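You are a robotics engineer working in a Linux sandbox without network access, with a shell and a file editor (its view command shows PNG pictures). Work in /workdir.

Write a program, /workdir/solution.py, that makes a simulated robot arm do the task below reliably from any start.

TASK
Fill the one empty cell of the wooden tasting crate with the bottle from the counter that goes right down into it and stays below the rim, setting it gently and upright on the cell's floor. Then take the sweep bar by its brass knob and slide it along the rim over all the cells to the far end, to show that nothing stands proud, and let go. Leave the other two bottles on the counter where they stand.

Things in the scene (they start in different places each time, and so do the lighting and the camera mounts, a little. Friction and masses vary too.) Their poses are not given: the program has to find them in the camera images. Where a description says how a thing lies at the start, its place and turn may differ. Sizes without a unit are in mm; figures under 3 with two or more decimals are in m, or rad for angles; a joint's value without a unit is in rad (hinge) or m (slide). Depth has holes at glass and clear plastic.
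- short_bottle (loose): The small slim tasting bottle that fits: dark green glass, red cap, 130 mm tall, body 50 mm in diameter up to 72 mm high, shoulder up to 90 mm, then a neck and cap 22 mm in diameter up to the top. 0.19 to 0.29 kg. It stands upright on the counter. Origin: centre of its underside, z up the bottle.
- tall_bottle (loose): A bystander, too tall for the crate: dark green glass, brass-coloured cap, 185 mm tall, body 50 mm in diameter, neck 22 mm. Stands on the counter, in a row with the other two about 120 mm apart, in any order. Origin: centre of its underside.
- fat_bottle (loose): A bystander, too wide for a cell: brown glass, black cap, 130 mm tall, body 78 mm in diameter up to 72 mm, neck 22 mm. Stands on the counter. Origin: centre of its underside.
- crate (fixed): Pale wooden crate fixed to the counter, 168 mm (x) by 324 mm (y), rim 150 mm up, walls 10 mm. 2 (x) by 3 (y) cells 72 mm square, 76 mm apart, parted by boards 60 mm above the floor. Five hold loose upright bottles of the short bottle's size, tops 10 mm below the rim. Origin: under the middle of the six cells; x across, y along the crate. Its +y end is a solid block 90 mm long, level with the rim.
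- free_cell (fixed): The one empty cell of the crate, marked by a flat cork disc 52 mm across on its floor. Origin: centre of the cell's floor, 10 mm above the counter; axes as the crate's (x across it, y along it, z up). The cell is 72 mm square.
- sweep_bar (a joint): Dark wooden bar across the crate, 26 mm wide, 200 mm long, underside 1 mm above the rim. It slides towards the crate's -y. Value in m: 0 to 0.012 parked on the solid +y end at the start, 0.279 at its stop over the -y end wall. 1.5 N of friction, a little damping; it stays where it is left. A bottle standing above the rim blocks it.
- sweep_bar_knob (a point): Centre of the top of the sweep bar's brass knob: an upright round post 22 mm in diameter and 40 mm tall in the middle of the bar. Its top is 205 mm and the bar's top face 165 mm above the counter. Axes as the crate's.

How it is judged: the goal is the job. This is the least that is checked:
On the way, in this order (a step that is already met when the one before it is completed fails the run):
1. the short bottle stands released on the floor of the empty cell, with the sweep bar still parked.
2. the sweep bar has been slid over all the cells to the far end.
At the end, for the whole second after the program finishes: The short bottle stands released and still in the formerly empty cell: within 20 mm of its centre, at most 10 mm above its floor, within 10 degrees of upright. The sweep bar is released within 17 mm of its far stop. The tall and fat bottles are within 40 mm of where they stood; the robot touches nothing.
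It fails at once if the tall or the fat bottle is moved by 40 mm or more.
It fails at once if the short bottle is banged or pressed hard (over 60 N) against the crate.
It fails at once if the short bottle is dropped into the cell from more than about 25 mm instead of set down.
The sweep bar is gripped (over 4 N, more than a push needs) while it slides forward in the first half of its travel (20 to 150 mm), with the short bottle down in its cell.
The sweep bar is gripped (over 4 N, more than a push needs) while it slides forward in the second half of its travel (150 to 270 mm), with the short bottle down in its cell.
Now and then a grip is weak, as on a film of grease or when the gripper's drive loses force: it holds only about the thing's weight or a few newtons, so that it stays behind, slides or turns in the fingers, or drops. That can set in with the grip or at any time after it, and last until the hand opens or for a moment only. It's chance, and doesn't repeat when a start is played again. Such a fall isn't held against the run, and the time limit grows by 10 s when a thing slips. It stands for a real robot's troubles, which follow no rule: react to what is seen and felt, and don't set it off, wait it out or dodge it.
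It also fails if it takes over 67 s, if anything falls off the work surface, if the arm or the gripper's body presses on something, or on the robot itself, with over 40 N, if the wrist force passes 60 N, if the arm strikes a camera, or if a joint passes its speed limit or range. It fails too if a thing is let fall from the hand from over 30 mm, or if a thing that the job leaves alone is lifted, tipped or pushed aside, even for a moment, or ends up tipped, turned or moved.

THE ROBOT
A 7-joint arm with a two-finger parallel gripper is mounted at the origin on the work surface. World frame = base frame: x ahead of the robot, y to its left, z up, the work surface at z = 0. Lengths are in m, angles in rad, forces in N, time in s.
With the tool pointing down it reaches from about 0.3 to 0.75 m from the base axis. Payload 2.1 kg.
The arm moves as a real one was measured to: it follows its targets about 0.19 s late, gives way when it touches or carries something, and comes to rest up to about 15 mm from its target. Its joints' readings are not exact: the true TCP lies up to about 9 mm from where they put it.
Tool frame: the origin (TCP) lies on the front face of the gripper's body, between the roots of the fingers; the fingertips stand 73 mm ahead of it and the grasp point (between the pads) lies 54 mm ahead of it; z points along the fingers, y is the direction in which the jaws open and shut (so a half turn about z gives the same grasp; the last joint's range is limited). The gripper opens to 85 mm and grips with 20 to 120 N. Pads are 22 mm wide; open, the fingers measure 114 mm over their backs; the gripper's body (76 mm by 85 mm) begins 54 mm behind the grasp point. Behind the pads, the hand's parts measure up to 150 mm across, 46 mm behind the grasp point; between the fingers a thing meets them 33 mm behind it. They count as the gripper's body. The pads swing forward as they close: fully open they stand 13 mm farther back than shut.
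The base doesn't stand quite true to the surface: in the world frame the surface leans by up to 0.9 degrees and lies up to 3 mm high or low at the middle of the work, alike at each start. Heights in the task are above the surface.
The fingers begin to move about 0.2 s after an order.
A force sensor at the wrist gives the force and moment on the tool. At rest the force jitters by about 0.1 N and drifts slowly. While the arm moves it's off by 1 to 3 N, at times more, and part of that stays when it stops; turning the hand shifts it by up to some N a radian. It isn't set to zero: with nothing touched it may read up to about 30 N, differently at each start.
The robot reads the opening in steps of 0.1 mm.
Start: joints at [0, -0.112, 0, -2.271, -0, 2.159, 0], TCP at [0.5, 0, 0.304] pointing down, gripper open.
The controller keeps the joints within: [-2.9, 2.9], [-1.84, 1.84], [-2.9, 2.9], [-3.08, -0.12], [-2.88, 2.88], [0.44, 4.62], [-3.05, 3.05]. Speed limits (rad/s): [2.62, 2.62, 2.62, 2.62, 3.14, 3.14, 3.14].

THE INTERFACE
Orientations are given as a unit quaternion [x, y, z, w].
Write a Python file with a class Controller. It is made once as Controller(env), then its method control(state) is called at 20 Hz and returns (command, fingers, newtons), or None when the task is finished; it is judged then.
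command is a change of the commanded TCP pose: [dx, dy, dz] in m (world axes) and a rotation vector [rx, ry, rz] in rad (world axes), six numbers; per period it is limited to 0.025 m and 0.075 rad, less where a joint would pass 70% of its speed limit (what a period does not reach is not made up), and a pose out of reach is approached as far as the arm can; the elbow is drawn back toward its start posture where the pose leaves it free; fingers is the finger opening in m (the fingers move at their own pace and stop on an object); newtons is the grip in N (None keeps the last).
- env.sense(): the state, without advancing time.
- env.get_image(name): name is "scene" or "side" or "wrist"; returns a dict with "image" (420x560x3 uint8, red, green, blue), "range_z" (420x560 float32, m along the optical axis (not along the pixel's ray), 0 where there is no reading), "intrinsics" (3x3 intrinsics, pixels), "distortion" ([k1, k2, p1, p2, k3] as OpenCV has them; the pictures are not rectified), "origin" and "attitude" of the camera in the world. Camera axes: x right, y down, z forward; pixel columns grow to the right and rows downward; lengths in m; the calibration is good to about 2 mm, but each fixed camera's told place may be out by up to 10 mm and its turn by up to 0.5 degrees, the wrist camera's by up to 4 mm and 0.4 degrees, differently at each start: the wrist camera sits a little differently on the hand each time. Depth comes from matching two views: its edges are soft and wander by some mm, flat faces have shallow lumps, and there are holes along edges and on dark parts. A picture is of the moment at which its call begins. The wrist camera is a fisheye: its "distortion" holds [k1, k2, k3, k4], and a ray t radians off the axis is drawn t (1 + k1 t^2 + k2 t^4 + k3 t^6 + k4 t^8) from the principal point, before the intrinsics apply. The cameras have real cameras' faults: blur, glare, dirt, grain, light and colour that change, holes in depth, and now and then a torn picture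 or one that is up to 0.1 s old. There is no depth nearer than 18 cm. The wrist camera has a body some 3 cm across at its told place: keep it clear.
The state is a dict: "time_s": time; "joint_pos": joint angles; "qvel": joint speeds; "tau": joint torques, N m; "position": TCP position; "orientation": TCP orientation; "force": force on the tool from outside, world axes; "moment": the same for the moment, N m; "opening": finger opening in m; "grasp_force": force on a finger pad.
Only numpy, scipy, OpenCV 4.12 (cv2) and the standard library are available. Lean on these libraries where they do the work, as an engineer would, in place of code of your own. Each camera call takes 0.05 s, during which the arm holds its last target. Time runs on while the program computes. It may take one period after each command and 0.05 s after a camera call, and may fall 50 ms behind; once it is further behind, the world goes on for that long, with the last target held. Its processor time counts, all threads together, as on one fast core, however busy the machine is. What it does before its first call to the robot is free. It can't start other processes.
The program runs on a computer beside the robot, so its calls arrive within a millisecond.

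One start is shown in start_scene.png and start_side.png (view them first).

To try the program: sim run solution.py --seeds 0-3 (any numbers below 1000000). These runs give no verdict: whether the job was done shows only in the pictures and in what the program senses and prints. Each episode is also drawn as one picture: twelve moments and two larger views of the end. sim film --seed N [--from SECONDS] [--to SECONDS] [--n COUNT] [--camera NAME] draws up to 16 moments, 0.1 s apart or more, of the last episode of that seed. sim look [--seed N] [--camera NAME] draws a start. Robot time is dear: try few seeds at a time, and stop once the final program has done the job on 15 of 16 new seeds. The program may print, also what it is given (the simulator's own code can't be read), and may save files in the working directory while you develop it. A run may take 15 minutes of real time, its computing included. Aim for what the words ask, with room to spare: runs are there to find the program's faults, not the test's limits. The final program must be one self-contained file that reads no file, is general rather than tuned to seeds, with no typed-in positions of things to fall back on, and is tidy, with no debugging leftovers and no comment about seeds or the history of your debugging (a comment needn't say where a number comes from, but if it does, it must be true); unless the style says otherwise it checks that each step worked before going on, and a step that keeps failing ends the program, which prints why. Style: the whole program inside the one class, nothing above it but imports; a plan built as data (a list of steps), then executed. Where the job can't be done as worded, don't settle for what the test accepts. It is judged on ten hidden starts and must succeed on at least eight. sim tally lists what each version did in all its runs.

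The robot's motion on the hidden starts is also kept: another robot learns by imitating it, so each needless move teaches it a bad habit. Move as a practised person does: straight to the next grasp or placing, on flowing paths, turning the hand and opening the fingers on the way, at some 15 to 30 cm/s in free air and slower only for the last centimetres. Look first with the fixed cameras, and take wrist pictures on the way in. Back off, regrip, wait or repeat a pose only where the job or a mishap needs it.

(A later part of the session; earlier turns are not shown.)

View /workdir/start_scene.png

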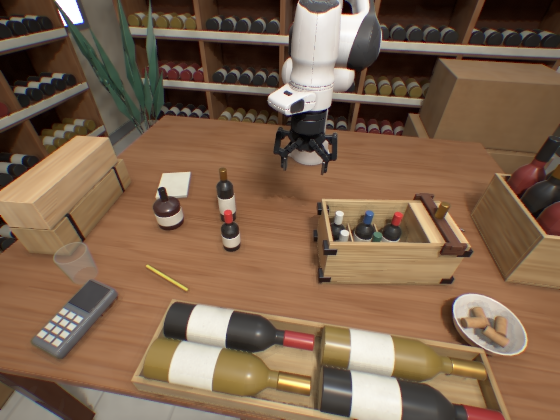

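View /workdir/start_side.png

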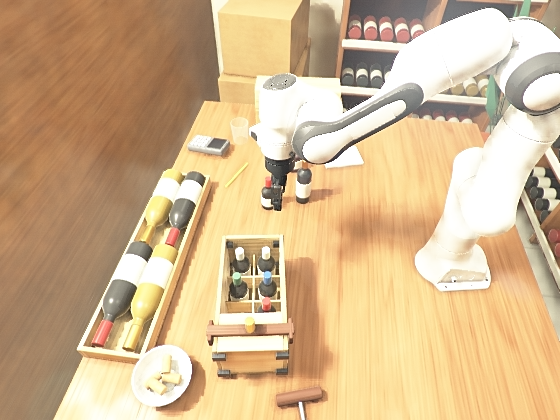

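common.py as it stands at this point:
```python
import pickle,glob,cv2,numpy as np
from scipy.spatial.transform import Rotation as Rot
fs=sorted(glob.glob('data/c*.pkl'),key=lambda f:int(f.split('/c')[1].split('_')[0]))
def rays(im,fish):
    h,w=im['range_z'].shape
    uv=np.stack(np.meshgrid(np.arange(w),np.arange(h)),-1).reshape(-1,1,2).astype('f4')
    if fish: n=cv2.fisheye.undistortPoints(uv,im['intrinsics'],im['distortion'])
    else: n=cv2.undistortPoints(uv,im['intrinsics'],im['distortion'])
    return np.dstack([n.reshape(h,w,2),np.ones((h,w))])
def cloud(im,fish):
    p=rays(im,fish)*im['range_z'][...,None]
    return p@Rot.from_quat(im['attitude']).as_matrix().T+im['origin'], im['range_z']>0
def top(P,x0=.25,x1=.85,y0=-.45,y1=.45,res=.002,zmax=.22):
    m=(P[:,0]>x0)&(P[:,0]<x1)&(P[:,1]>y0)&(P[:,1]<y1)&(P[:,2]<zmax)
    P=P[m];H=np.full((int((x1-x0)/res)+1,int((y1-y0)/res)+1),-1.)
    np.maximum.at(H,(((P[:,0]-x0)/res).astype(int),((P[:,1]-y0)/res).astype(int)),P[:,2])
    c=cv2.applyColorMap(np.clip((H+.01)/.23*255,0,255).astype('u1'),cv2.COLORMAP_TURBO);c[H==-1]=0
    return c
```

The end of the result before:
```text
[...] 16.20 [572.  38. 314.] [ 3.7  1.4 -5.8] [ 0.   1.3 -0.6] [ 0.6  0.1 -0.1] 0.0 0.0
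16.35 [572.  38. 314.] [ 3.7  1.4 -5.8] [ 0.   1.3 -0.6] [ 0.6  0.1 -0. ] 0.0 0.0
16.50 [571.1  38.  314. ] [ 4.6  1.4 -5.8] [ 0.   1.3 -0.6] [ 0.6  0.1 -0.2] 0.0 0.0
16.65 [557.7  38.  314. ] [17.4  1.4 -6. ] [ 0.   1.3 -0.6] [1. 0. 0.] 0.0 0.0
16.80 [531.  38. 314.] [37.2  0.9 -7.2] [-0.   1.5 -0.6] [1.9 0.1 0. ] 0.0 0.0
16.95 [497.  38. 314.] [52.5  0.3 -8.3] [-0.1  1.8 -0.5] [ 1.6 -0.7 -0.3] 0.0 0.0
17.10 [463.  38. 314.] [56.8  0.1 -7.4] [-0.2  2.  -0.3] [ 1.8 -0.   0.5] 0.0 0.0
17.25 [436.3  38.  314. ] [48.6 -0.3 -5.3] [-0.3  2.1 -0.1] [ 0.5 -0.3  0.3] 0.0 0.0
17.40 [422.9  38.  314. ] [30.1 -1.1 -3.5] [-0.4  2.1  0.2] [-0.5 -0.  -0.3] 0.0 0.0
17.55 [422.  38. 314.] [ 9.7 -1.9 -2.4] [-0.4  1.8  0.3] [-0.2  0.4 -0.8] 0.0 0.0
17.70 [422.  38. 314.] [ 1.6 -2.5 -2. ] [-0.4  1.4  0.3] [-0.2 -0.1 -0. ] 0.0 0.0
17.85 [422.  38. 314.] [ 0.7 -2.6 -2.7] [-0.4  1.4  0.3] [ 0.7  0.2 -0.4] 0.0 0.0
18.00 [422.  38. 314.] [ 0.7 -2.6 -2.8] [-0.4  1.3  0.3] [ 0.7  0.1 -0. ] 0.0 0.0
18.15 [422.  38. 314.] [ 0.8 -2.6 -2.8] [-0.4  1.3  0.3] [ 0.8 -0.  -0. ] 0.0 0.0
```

```bash
cd /workdir; cat > v4.py <<'E'
from common import *
from scipy.optimize import least_squares
img=np.full((800,1500,3),255,'u1')
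for k,(f,c0) in enumerate([(fs[2],(.555,-.055))]):
    d=pickle.load(open(f,'rb'))
    for j,n in enumerate(('wrist','scene','side')):
        P,m=cloud(d[n],n=='wrist');P=P[m]
        Q=P[(abs(P[:,2])<.015)&(np.linalg.norm(P[:,:2]-c0,axis=1)<.08)];z0=np.median(Q[:,2])
        Q=P[(np.linalg.norm(P[:,:2]-c0,axis=1)<.05)&(P[:,2]<.16)]-[0,0,z0]
        B=Q[(Q[:,2]>.015)&(Q[:,2]<.065)]
        c=least_squares(lambda c:np.linalg.norm(B[:,:2]-c,axis=1)-.025,c0,loss='cauchy',f_scale=.002).x;print(n,c,z0)
        for p in Q: cv2.circle(img,(int(j*500+20+np.linalg.norm(p[:2]-c)*5000),int(750-p[2]*5000)),1,(0,0,0))
        cv2.polylines(img,[(np.array([[25,0],[25,72],[11,90],[11,130],[0,130]])*[5,-5]+[j*500+20,750])],False,(0,0,255))
cv2.imwrite('pics/p.png',img)
d=pickle.load(open(fs[3],'rb'));P,m=cloud(d['wrist'],1)
cv2.imwrite('pics/q.png',top(P[m],x0=.32,x1=.65,y0=-.15,y1=.3,res=.0005))
E
python3 v4.py
```

View /workdir/pics/p.png

View /workdir/pics/q.png

```text
wrist [ 0.55871353 -0.05395859] 0.0026950283948853626
scene [ 0.55508131 -0.05014101] -0.004475123178217411
side [ 0.54809761 -0.0491115 ] -0.0023509006912039165
```

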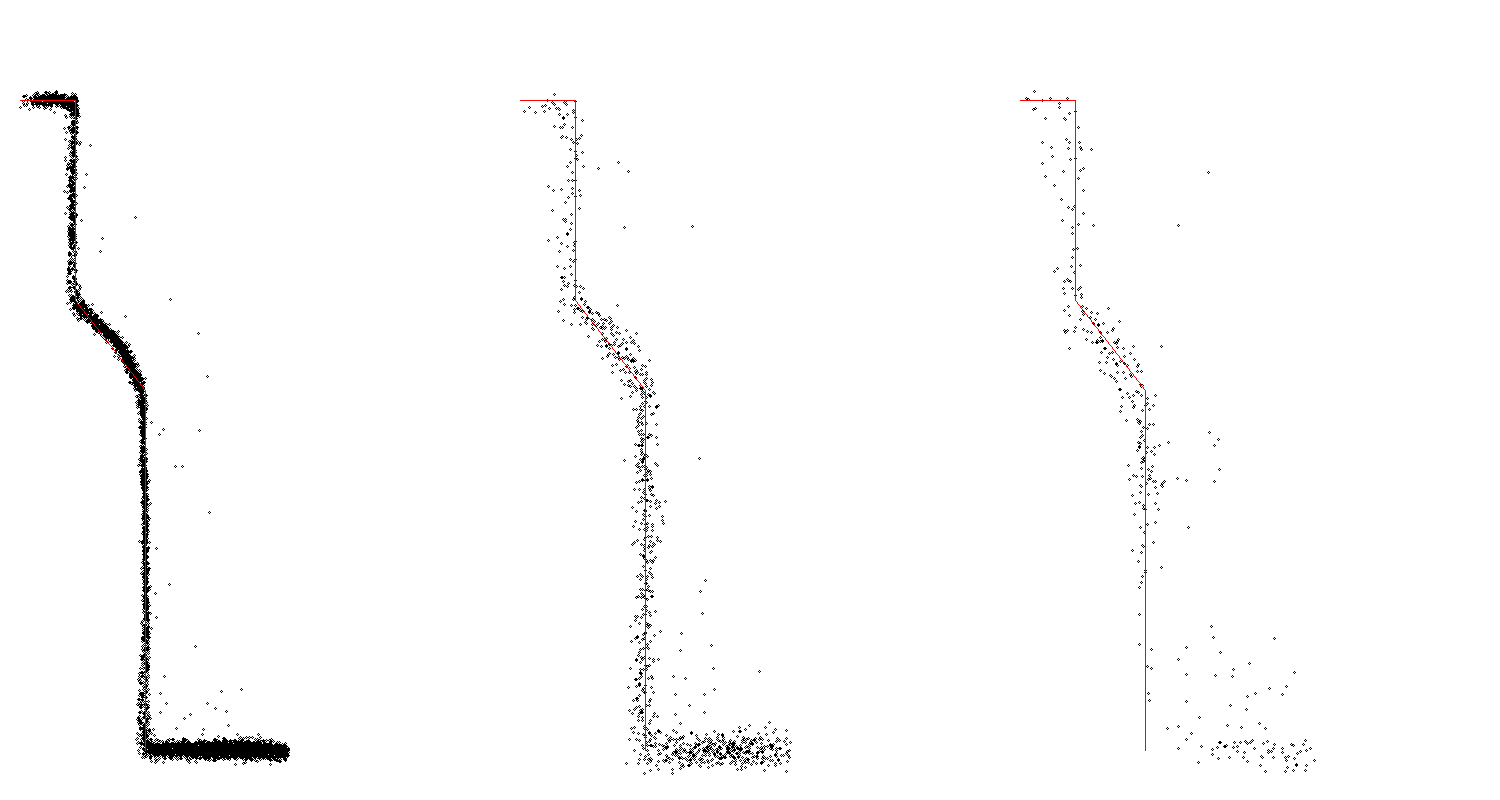

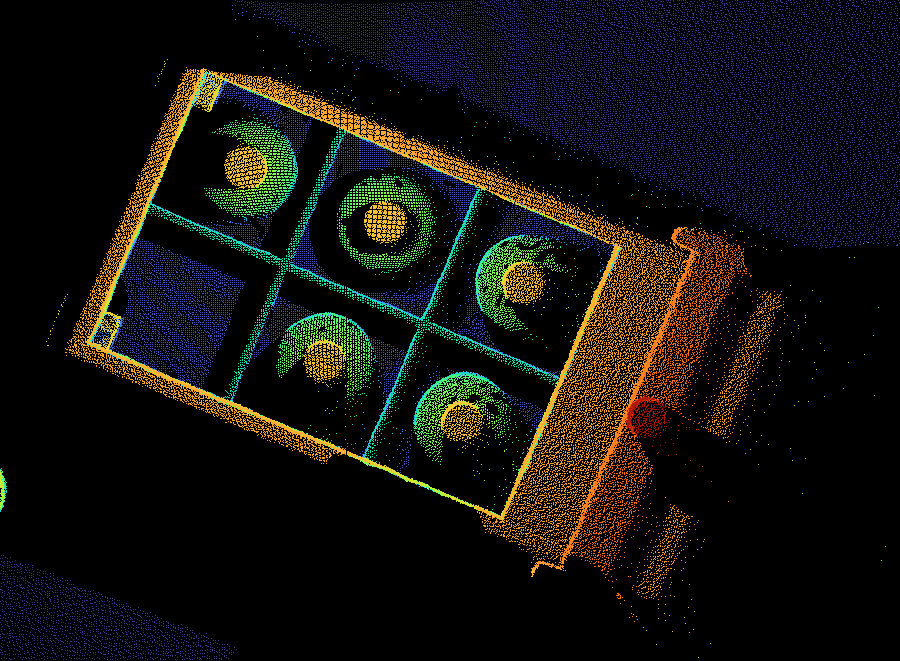

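```bash
cd /workdir; cat > solution.py <<'E'
import cv2
import numpy as np
from scipy import ndimage
from scipy.optimize import least_squares, linear_sum_assignment
from scipy.spatial.transform import Rotation


class Controller:
    """Sets the short bottle into the crate's empty cell, then sweeps the bar over the rim.

    Things are found by fitting their known shapes to depth pictures. The hand follows a
    sum of overlapping smooth moves, so corners are rounded and corrections blend in.
    Steps are generators: they yield once per period and return None, or why they failed.
    """

    PERIOD = 0.05
    LAG = 0.19
    TIME_LIMIT = 67.0
    TRIES = 4

    # Bottle outlines as (radius, height).
    BOTTLES = {
        "short": [(.025, 0), (.025, .072), (.020, .081), (.011, .090), (.011, .130), (0, .130)],
        "tall": [(.025, 0), (.025, .127), (.020, .136), (.011, .145), (.011, .185), (0, .185)],
        "fat": [(.039, 0), (.039, .072), (.029, .081), (.011, .090), (.011, .130), (0, .130)],
    }
    NECK = 0.022

    # The crate in its own frame, as boxes (low corner, high corner).
    CRATE = np.array([
        [(-.084, -.122, 0), (-.074, .112, .150)], [(.074, -.122, 0), (.084, .112, .150)],
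        [(-.084, -.122, 0), (.084, -.112, .150)], [(-.084, .112, 0), (.084, .202, .150)],
        [(-.002, -.112, 0), (.002, .112, .070)], [(-.074, -.040, 0), (.074, -.036, .070)],
        [(-.074, .036, 0), (.074, .040, .070)], [(-.074, -.112, 0), (.074, .112, .010)]])
    BAR = np.array([[(-.100, -.013, .151), (.100, .013, .165)]])
    CELLS = np.array([(x, y) for x in (-.038, .038) for y in (-.076, 0, .076)])
    FLOOR, RIM, KNOB_TOP = 0.010, 0.150, 0.205
    BAR_STOP = -0.117

    TIP = 0.072           # fingertips ahead of the TCP when shut on a neck
    NECK_TIP = 0.102      # fingertip height on the bottle's neck
    KNOB_TIP = 0.180      # fingertip height on the knob
    APPROACH_OPENING = 0.056
    RELEASE_OPENING = 0.031

    def __init__(self, env):
        self.env = env
        self.rays = {}
        self.state = None
        # Each step: name, action, and the step to go back to if it fails.
        self.plan = [
            ("survey", self.survey, "survey"),
            ("pick", self.pick, "survey"),
            ("place", self.place, "survey"),
            ("take knob", self.take_knob, "take knob"),
            ("sweep", self.sweep, "take knob"),
            ("let go", self.let_go, "take knob"),
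        ]
        self.steps = self.execute()

    # ------------------------------------------------------------------ execution

    def control(self, state):
        if self.state is None:
            self.start_motion(state)
        self.state = state
        if not next(self.steps, False):
            return None
        return self.servo(), self.opening, self.grip

    def execute(self):
        names = [name for name, _, _ in self.plan]
        failures = dict.fromkeys(names, 0)
        index = 0
        while index < len(self.plan):
            name, action, back_to = self.plan[index]
            problem = yield from action()
            if problem is None:
                index += 1
                continue
            failures[name] += 1
            print(f"{self.now:.1f} s, {name}: {problem}")
            if failures[name] >= self.TRIES:
                print(f"Giving up: '{name}' keeps failing.")
                return
            index = names.index(back_to)
        print(f"Done after {self.now:.1f} s.")

    # ------------------------------------------------------------------ motion

    @property
    def now(self):
        return self.state["time_s"]

    def start_motion(self, state):
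        self.home = (np.array(state["position"]), Rotation.from_quat(state["orientation"]))
        self.sent = self.home
        self.moves = []
        self.trim = np.zeros(6)
        self.trim_on = np.ones(6)
        self.trim_time = state["time_s"]
        self.opening, self.grip = 0.085, 60.0

    @staticmethod
    def pointing_down(yaw):
        return Rotation.from_euler("xz", [np.pi, yaw])

    @staticmethod
    def progress(move, t):
        """Share of a move done at time t: cosine ramps about a stretch of even speed."""
        def ramp(u):
            v = np.clip(u, 0, move["ramp"])
            eased = v / 2 - move["ramp"] / (2 * np.pi) * np.sin(np.pi * v / move["ramp"])
            return eased + np.maximum(u - move["ramp"], 0)
        u = np.minimum(t, move["end"]) - move["start"]
        return (ramp(u) - ramp(u - move["span"])) / move["span"]

    def reference(self, t=np.inf):
        """The planned TCP pose at time t; by default where all planned moves end."""
        position, turn = self.home
        for move in self.moves:
            share = self.progress(move, t)
            position = position + share * move["shift"]
            if move["turn"].any():
                turn = Rotation.from_rotvec(share * move["turn"]) * turn
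        return position, turn

    def move(self, shift, speed, start=None, turn=(0, 0, 0), ramp=0.4):
        """Add a move to the plan of motion and return it."""
        shift, turn = np.array(shift, float), np.array(turn, float)
        start = self.now if start is None else max(start, self.now)
        span = max(np.linalg.norm(shift) / speed, np.linalg.norm(turn) / 1.0, ramp)
        self.moves.append(dict(shift=shift, turn=turn, start=start, span=span, ramp=ramp,
                               end=start + span + ramp))
        return self.moves[-1]

    def move_over(self, xy, attitude, speed, start=None):
        position, turn = self.reference()
        return self.move([*(xy - position[:2]), 0], speed, start,
                         (attitude * turn.inv()).as_rotvec())

    def move_to_height(self, z, speed, start=None, ramp=0.35):
        return self.move([0, 0, z - self.reference()[0][2]], speed, start, ramp=ramp)

    def steer(self, goal):
        """Blend in what it takes to make the planned moves end at the goal."""
        self.move(goal - self.reference()[0], 0.08, ramp=0.15)

    def halt(self):
        for move in self.moves:
            move["end"] = min(move["end"], self.now)

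    def moving(self):
        return any(self.now < move["end"] + self.LAG for move in self.moves)

    def hand(self):
        return np.array(self.state["position"]), Rotation.from_quat(self.state["orientation"])

    def tool_point(self, ahead):
        position, turn = self.hand()
        return position + turn.apply([0, 0, ahead])

    def servo(self):
        """The command for this period: the reference plus a trim for friction and sag."""
        while self.moves and self.moves[0]["end"] < self.now - 2 * self.LAG:
            done, later = self.moves[:1], self.moves[1:]
            self.moves = done
            self.home, self.moves = self.reference(), later
        position, turn = self.hand()
        due_position, due_turn = self.reference(self.now - self.LAG)
        error = np.r_[due_position - position, (due_turn * turn.inv()).as_rotvec()]
        limit = np.repeat([0.005, 0.02], 3)
        elapsed, self.trim_time = min(self.now - self.trim_time, 0.1), self.now
        self.trim += 3.0 * elapsed * self.trim_on * np.clip(error, -limit, limit)
        self.trim = np.clip(self.trim, -4 * limit, 4 * limit)

        position, turn = self.reference(self.now + self.PERIOD)
        shift = position + self.trim[:3] - self.sent[0]
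        twist = (Rotation.from_rotvec(self.trim[3:]) * turn * self.sent[1].inv()).as_rotvec()
        shift *= 0.024 / max(np.linalg.norm(shift), 0.024)
        twist *= 0.072 / max(np.linalg.norm(twist), 0.072)
        self.sent = (self.sent[0] + shift, Rotation.from_rotvec(twist) * self.sent[1])
        return np.r_[shift, twist]

    def wait(self, seconds):
        until = self.now + seconds
        while self.now < until - 1e-6:
            yield True

    def finish_moves(self):
        while self.moving():
            yield True

    # ------------------------------------------------------------------ perception

    def look(self, camera, stride=1):
        """A depth picture as points in a frame levelled on the counter, or None."""
        picture = self.env.get_image(camera)
        self.state = self.env.sense()
        depth = picture["range_z"][::stride, ::stride]
        if (camera, stride) not in self.rays:
            rows, columns = np.indices(depth.shape) * stride
            pixels = np.stack([columns, rows], -1).reshape(-1, 1, 2).astype(np.float32)
            lens = cv2.fisheye if camera == "wrist" else cv2
            flat = lens.undistortPoints(pixels, picture["intrinsics"], picture["distortion"])
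            self.rays[camera, stride] = np.c_[flat.reshape(-1, 2), np.ones(depth.size)]
        points = (self.rays[camera, stride] * depth.reshape(-1, 1))[depth.ravel() > 0]
        points = points @ Rotation.from_quat(picture["attitude"]).as_matrix().T + picture["origin"]
        points = points[(np.hypot(points[:, 0], points[:, 1]) < 0.9) & (points[:, 0] > 0.15)
                        & (np.abs(points[:, 2] - 0.1) < 0.14)]

        ground = self.thin(points[points[:, 2] < 0.03], 2000)
        if len(ground) < 200:
            return None
        terms = np.c_[ground[:, :2], np.ones(len(ground))]
        plane = np.array([0, 0, np.median(ground[:, 2])])
        for band in (0.010, 0.005, 0.003):
            near = np.abs(terms @ plane - ground[:, 2]) < band
            plane = np.linalg.lstsq(terms[near], ground[near, 2], rcond=None)[0]
        tilt = Rotation.from_rotvec([plane[1], -plane[0], 0]).as_matrix()
        base = np.array([0, 0, plane[2]])
        return dict(points=(points - base) @ tilt, eye=(picture["origin"] - base) @ tilt,
                    tilt=tilt, base=base)

    @staticmethod
    def thin(points, count):
        return points[::len(points) // count + 1]

    @staticmethod
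    def to_world(view, point):
        return view["tilt"] @ point + view["base"]

    @staticmethod
    def to_view(view, point):
        return (point - view["base"]) @ view["tilt"]

    @staticmethod
    def in_frame(pose, points):
        """Points as seen from a frame given as (x, y, z, yaw)."""
        c, s = np.cos(pose[3]), np.sin(pose[3])
        return (points - pose[:3]) @ np.array([[c, -s, 0], [s, c, 0], [0, 0, 1]])

    def on_crate(self, x, y, z):
        """World place of a point of the crate. Its pose is kept at the rim's level."""
        return self.crate[:3] + Rotation.from_euler("z", self.crate[3]).apply([x, y, z])

    @staticmethod
    def faces_towards(boxes, eye):
        """The faces of boxes that are turned towards the eye, as flat boxes."""
        faces = []
        for box in boxes:
            for axis in range(3):
                side = np.clip(eye[axis], *box[:, axis])
                if side != eye[axis]:
                    faces.append(box.copy())
                    faces[-1][:, axis] = side
        return np.array(faces)

    @staticmethod
    def box_distance(points, boxes):
        return np.linalg.norm(points - np.clip(points, boxes[..., 0, :], boxes[..., 1, :]), axis=-1)

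    def search_crate(self, view):
        """Rough crate pose: its plan at rim height, matched at every turn."""
        grid, size, half = 0.006, 300, 42
        points = view["points"]
        points = points[np.abs(points[:, 2] - 0.15) < 0.02]
        seen = np.zeros((size, size), np.float32)
        index = np.floor((points[:, :2] + [0, 0.9]) / grid).astype(int)
        seen[index[:, 0], index[:, 1]] = 1
        spots = (np.indices((2 * half + 1,) * 2).reshape(2, -1).T - half) * grid
        spots = np.c_[spots, np.full(len(spots), self.RIM)]
        best = (-np.inf, None)
        for yaw in np.radians(np.arange(-180, 180, 6)):
            local = self.in_frame(np.array([0, 0, 0, yaw]), spots)
            gap = self.box_distance(local[:, None], self.CRATE[:4]).min(1)
            pattern = np.select([gap < 0.004, (gap > 0.012) & (gap < 0.03)], [1.0, -0.5])
            match = cv2.filter2D(seen, -1, pattern.reshape(2 * half + 1, -1))
            _, score, _, (column, row) = cv2.minMaxLoc(match)
            if score > best[0]:
                best = score, np.array([(row + .5) * grid, (column + .5) * grid - 0.9, 0, yaw])
        return best[1]

    def fit_crate(self, view, pose):
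        """Refined crate pose in the view's frame, or None if too little of it shows."""
        local = self.in_frame(pose, view["points"])
        keep = ((np.abs(local[:, 0]) < 0.1) & (np.abs(local[:, 1] - 0.04) < 0.18)
                & (local[:, 2] > 0.02) & (local[:, 2] < 0.156))
        points, local = view["points"][keep], local[keep]
        off_cells = np.linalg.norm(local[:, None, :2] - self.CELLS, axis=2).min(1)
        points = self.thin(points[off_cells > 0.028], 700)
        if len(points) < 150:
            return None
        faces = self.faces_towards(self.CRATE, self.in_frame(pose, view["eye"]))
        for scale in (0.006, 0.003, 0.0015):
            own = faces[self.box_distance(self.in_frame(pose, points)[:, None], faces).argmin(1)]
            fit = least_squares(lambda p: self.box_distance(self.in_frame(p, points), own), pose,
                                loss="soft_l1", f_scale=scale, x_scale=[1, 1, 1, 8], max_nfev=6)
            pose = fit.x
        close = fit.fun < 0.004
        facing = (own[close, 0] == own[close, 1]).sum(0)
        return pose if close.mean() > 0.65 and facing.min() >= 20 else None

    def fit_bar(self, view, pose):
        """The bar's place along the crate, or None."""
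        local = self.in_frame(pose, view["points"])
        local = local[(np.abs(local[:, 0]) < 0.095) & (np.abs(local[:, 1] - 0.03) < 0.18)
                      & (np.abs(local[:, 2] - 0.163) < 0.007)]
        if len(local) < 40:
            return None
        y = np.median(local[:, 1])
        faces = self.faces_towards(self.BAR, self.in_frame(pose, view["eye"]) - [0, y, 0])
        local = self.thin(local, 400)[:, None]
        return least_squares(lambda p: self.box_distance(local - [0, p[0], 0], faces).min(1), [y],
                             loss="cauchy", f_scale=0.002, max_nfev=10).x[0]

    def cell_counts(self, view, pose):
        """How many points lie where each cell's bottle would have its neck."""
        local = self.in_frame(pose, view["points"])
        local = local[(local[:, 2] > 0.095) & (local[:, 2] < 0.146)]
        return (np.linalg.norm(local[:, None, :2] - self.CELLS, axis=2) < 0.02).sum(0)

    def bottle_distance(self, kind, points):
        """Distance from a bottle's surface, of points in the bottle's frame."""
        outline = np.array(self.BOTTLES[kind])
        edges = np.diff(outline, axis=0)
        offset = np.c_[np.hypot(points[:, 0], points[:, 1]), points[:, 2]][:, None] - outline[:-1]
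        along = np.clip((offset * edges).sum(2) / (edges ** 2).sum(1), 0, 1)
        return np.linalg.norm(offset - along[..., None] * edges, axis=2).min(1)

    def fit_bottle(self, kind, points, xy):
        """Where an upright bottle stands near xy, and the share of points that agree."""
        points = points[(np.linalg.norm(points[:, :2] - xy, axis=1) < 0.046) & (points[:, 2] > 0.015)]
        points = self.thin(points, 400)
        if len(points) < 40:
            return xy, 0.0
        for scale in (0.006, 0.002):
            fit = least_squares(lambda p: self.bottle_distance(kind, points - [*p, 0]), xy,
                                loss="cauchy", f_scale=scale, max_nfev=10)
            xy = fit.x
        return xy, np.mean(fit.fun < 0.004)

    def find_bottles(self, points):
        """The bottles standing among the points, as {kind: xy}."""
        grid = 0.005
        band = points[(points[:, 2] > 0.095) & (points[:, 2] < 0.135)]
        counts = np.histogram2d(band[:, 0], band[:, 1], (180, 360), [(0, 0.9), (-0.9, 0.9)])[0]
        labels, _ = ndimage.label(ndimage.uniform_filter(counts, 3) > 0.5)
        spots = []
        for rows, columns in ndimage.find_objects(labels):
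            if max(rows.stop - rows.start, columns.stop - columns.start) * grid < 0.085:
                spots.append(np.array([rows.start + rows.stop, columns.start + columns.stop])
                             * grid / 2 - [0, 0.9])
        kinds = list(self.BOTTLES)
        fits = [[self.fit_bottle(kind, points, xy) for xy in spots] for kind in kinds]
        shares = np.array([[share for _, share in row] for row in fits])
        self.dbg = shares, spots
        return {kinds[i]: fits[i][j][0] for i, j in zip(*linear_sum_assignment(-shares))
                if shares[i, j] > 0.6}

    def survey(self): pass
    pick=place=take_knob=sweep=let_go=survey
E
cat > t1.py <<'E'
from common import *
import time
from solution import Controller
np.set_printoptions(precision=3,suppress=True,linewidth=200)
class Env:
    def get_image(s,n): return s.d[n]
    def sense(s): return s.d['state']
e=Env()
for f in fs:
    e.d=pickle.load(open(f,'rb'));c=Controller(e);t=time.process_time()
    V=[c.look('scene'),c.look('side'),c.look('wrist',3)];t1=time.process_time()
    p0=c.search_crate(V[0]);t2=time.process_time();print(f,p0)
    pts=[];ref=None
    for v in V:
        t3=time.process_time();p=c.fit_crate(v,p0);t4=time.process_time()
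        if p is None: print('  none');continue
        if ref is None: ref=p0=p
        print('  ',p,c.fit_bar(v,p),c.cell_counts(v,p),'%.3f'%(t4-t3))
        l=c.in_frame(p,v['points']);m=(abs(l[:,0])>.105)|(abs(l[:,1]-.04)>.176)
        if v is not V[2]: pts.append(v['points'][m]+np.r_[ref[:2]-p[:2],0])
    t5=time.process_time();b=c.find_bottles(np.vstack(pts));print({k:c.in_frame(ref,np.r_[v,0])[:2] for k,v in b.items()},b['short'],t1-t,t2-t1,time.process_time()-t5);print(c.dbg[0])
E
OMP_NUM_THREADS=1 python3 t1.py
```

```text
data/c0_866.pkl [ 0.537  0.039  0.    -0.524]
   [ 0.534  0.038 -0.    -0.487] 0.16016792536757218 [137 153 173  82 102   0] 0.013
   [ 0.536  0.039 -0.    -0.477] 0.1598725222104204 [112 121 110 127 128   0] 0.010
   [ 0.546  0.033 -0.    -0.457] 0.16073556591696161 [171 171 162 161  59   0] 0.008
{'short': array([ 0.097, -0.382]), 'tall': array([ 0.185, -0.378]), 'fat': array([ 0.018, -0.193])} [ 0.442 -0.345] 0.07830673000000005 0.23855624999999997 0.13529031000000002
[[0.85  0.494 0.523 0.364]
 [0.617 0.416 0.6   0.955]
 [0.549 0.86  0.735 0.197]]
data/c1_872.pkl [0.627 0.033 0.    0.   ]
   [ 0.627  0.034 -0.001 -0.003] 0.15633734509140187 [183 197 197 122   3 110] 0.012
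   [ 0.627  0.034 -0.    -0.007] 0.15526704637547098 [109 122  76 117   0  69] 0.009
   [ 0.631  0.029 -0.     0.014] 0.15627022566654392 [115   0  90   0   0   0] 0.009
{'short': array([-0.058, -0.359]), 'tall': array([-0.071, -0.444]), 'fat': array([-0.034, -0.212])} [ 0.568 -0.325] 0.07215483 0.2428943200000001 0.11073906999999994
[[0.367 0.924 0.497 0.   ]
 [0.954 0.597 0.379 0.   ]
 [0.205 0.622 0.942 0.   ]]
data/c2_873.pkl [0.507 0.177 0.    0.419]
   [ 0.503  0.179 -0.     0.42 ] 0.16061649334477682 [146   0 157  96 101 116] 0.012
   [ 0.498  0.181 -0.     0.42 ] 0.15982298780353957 [129   0 113 139 135 146] 0.011
   [ 0.503  0.176 -0.     0.44 ] None [171   0 153 152 158 123] 0.009
{'short': array([-0.047, -0.23 ]), 'tall': array([-0.239, -0.511]), 'fat': array([-0.108, -0.481])} [ 0.555 -0.05 ] 0.0677006 0.24452151 0.13901263000000008
[[0.336 0.639 0.919 0.519]
 [0.927 0.623 0.546 0.39 ]
 [0.215 0.615 0.539 0.945]]
data/c3_870.pkl [ 0.459  0.039  0.    -0.419]
   [ 0.456  0.041 -0.001 -0.421] 0.15993696057997847 [127 141 154   1  64  67] 0.012
   [ 0.471  0.041  0.    -0.421] 0.16026979284295984 [113 116  82   0 113  88] 0.010
   [ 0.468  0.028  0.    -0.399] 0.1616934761037855 [162 118 159   0 163 159] 0.009
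{'short': array([ 0.25 , -0.267]), 'tall': array([ 0.168, -0.147]), 'fat': array([ 0.14 , -0.239])} [ 0.575 -0.305] 0.06314300000000017 0.24504397 0.1057536400000001
[[0.    0.461 0.342 0.918]
 [0.    0.363 0.917 0.599]
 [0.    0.921 0.232 0.627]]
data/c4_1559.pkl [0.543 0.261 0.    0.105]
   [ 0.545  0.263 -0.001  0.075] 0.15615180575036933 [204   0 206  92 113 137] 0.012
   [0.551 0.262 0.    0.082] 0.15517132546741 [150   0 160 154 168 160] 0.010
   [ 0.55   0.252 -0.     0.102] None [149   0   0 125 113   7] 0.009
{'short': array([-0.166, -0.595]), 'tall': array([-0.137, -0.373]), 'fat': array([-0.127, -0.678])} [ 0.424 -0.342] 0.06363331000000017 0.23963690900000012 0.18306142999999997
[[0.033 0.816 0.358 0.251 0.55  0.   ]
 [0.061 0.602 0.895 0.887 0.45  0.   ]
 [0.033 0.547 0.216 0.215 0.958 0.   ]]
data/c5_1563.pkl [ 0.471  0.057  0.    -0.105]
   [ 0.468  0.057 -0.001 -0.129] 0.1521505139717003 [127   0 150  59  59  73] 0.012
   [ 0.465  0.066  0.    -0.135] 0.1517626820825991 [123   0  82  65 118  86] 0.010
   [ 0.467  0.051  0.    -0.113] 0.1524062252705143 [149   0 175 180 167 173] 0.009
{'short': array([ 0.017, -0.363]), 'tall': array([ 0.099, -0.42 ]), 'fat': array([ 0.045, -0.19 ])} [ 0.438 -0.306] 0.06389432999999967 0.24046929000000006 0.11014248999999987
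[[0.833 0.488 0.345]
 [0.573 0.422 0.95 ]
 [0.525 0.935 0.237]]
data/c6_1561.pkl [0.531 0.189 0.    0.105]
   [ 0.531  0.189 -0.001  0.078] 0.16219117920337653 [162 185 179  87   0 112] 0.011
   [0.53  0.197 0.    0.078] 0.16117360496860367 [128 134 126 117   0 126] 0.010
   [ 0.529  0.191 -0.001  0.09 ] None [179 141  90 147   0 107] 0.009
{'short': array([-0.09 , -0.336]), 'tall': array([-0.063, -0.581]), 'fat': array([-0.043, -0.246])} [ 0.468 -0.153] 0.06314229000000005 0.24054054999999996 0.13692459
[[0.877 0.868 0.407 0.389]
 [0.56  0.415 0.376 0.952]
 [0.495 0.543 0.927 0.254]]
data/c7_1558.pkl [ 0.567  0.075  0.    -0.209]
   [ 0.565  0.073 -0.    -0.182] 0.1537193220652296 [  0 169 187  74  93  98] 0.011
   [ 0.569  0.071 -0.    -0.179] 0.15311458383079637 [  0 135  94 116 123 107] 0.010
   [ 0.575  0.07  -0.    -0.158] 0.15329760655434657 [  0 153 144  33   0  67] 0.008
{'short': array([ 0.   , -0.356]), 'tall': array([ 0.018, -0.234]), 'fat': array([-0.114, -0.242])} [ 0.5   -0.277] 0.0662841399999996 0.2409828100000002 0.0981231600000001
[[0.425 0.902 0.278]
 [0.336 0.582 0.956]
 [0.937 0.564 0.219]]
data/c8_2171.pkl [0.597 0.141 0.    0.209]
   [ 0.597  0.139 -0.     0.208] 0.15478127170821596 [192 199 194 130   1 126] 0.011
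   [ 0.603  0.145 -0.     0.212] 0.15421661026683353 [120 117  95 119   0 102] 0.010
   [ 0.604  0.134 -0.     0.227] 0.1458498983759068 [  0 116 112   0   0 119] 0.009
{'short': array([-0.202, -0.177]), 'tall': array([-0.231, -0.441]), 'fat': array([-0.187, -0.343])} [ 0.437 -0.075] 0.06131192000000052 0.23061718999999936 0.13051498000000006
[[0.909 0.374 0.47  0.    0.   ]
 [0.581 0.887 0.343 0.    0.   ]
 [0.516 0.262 0.912 0.    0.   ]]
data/c9_2179.pkl [ 0.573  0.045  0.    -0.524]
   [ 0.573  0.046 -0.001 -0.506] 0.15888850142197244 [  0 166 203 107 104 134] 0.011
   [ 0.587  0.051 -0.    -0.5  ] 0.16037206070564625 [  0 116 116 120 115 115] 0.010
   [ 0.586  0.05  -0.    -0.489] 0.16025825905039634 [  0 130 144 152   0   0] 0.009
{'short': array([ 0.17 , -0.467]), 'tall': array([ 0.014, -0.248]), 'fat': array([ 0.028, -0.345])} [ 0.495 -0.444] 0.06256817000000048 0.2356374799999994 0.14712636000000057
[[0.404 0.376 0.189 0.941]
 [0.304 0.935 0.222 0.635]
 [0.924 0.225 0.231 0.658]]
data/c10_2170.pkl [0.525 0.123 0.    0.105]
   [ 0.522  0.122 -0.     0.116] 0.15661504884585173 [158 155 161  74   0  82] 0.011
   [0.514 0.115 0.    0.119] 0.1562895289782115 [113 113 113 121   0 106] 0.010
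   [ 0.519  0.12  -0.     0.134] None [153 180 160  83   0 148] 0.009
{'short': array([-0.152, -0.32 ]), 'tall': array([-0.067, -0.47 ]), 'fat': array([-0.049, -0.373])} [ 0.408 -0.213] 0.06341347000000042 0.23571617999999983 0.17608941000000033
[[0.762 0.331 0.363 0.483 0.    0.    0.   ]
 [0.503 0.923 0.944 0.416 0.    0.    0.   ]
 [0.497 0.226 0.239 0.93  0.    0.    0.   ]]
data/c11_2176.pkl [ 0.561  0.117  0.    -0.105]
   [ 0.562  0.117 -0.    -0.142] 0.1526039135643286 [160 171   0  99  97  94] 0.012
   [ 0.558  0.121 -0.    -0.134] 0.15118635263497765 [110 120   1 118 137  98] 0.011
   [ 0.566  0.1    0.    -0.117] 0.15169585286099285 [168 162   0   1 100 134] 0.009
{'short': array([ 0.006, -0.378]), 'tall': array([-0.026, -0.299]), 'fat': array([-0.023, -0.519])} [ 0.515 -0.258] 0.06137386999999972 0.2344824489999997 0.12671405000000036
[[0.522 0.377 0.509 0.931]
 [0.398 0.91  0.847 0.599]
 [0.948 0.254 0.509 0.649]]
```

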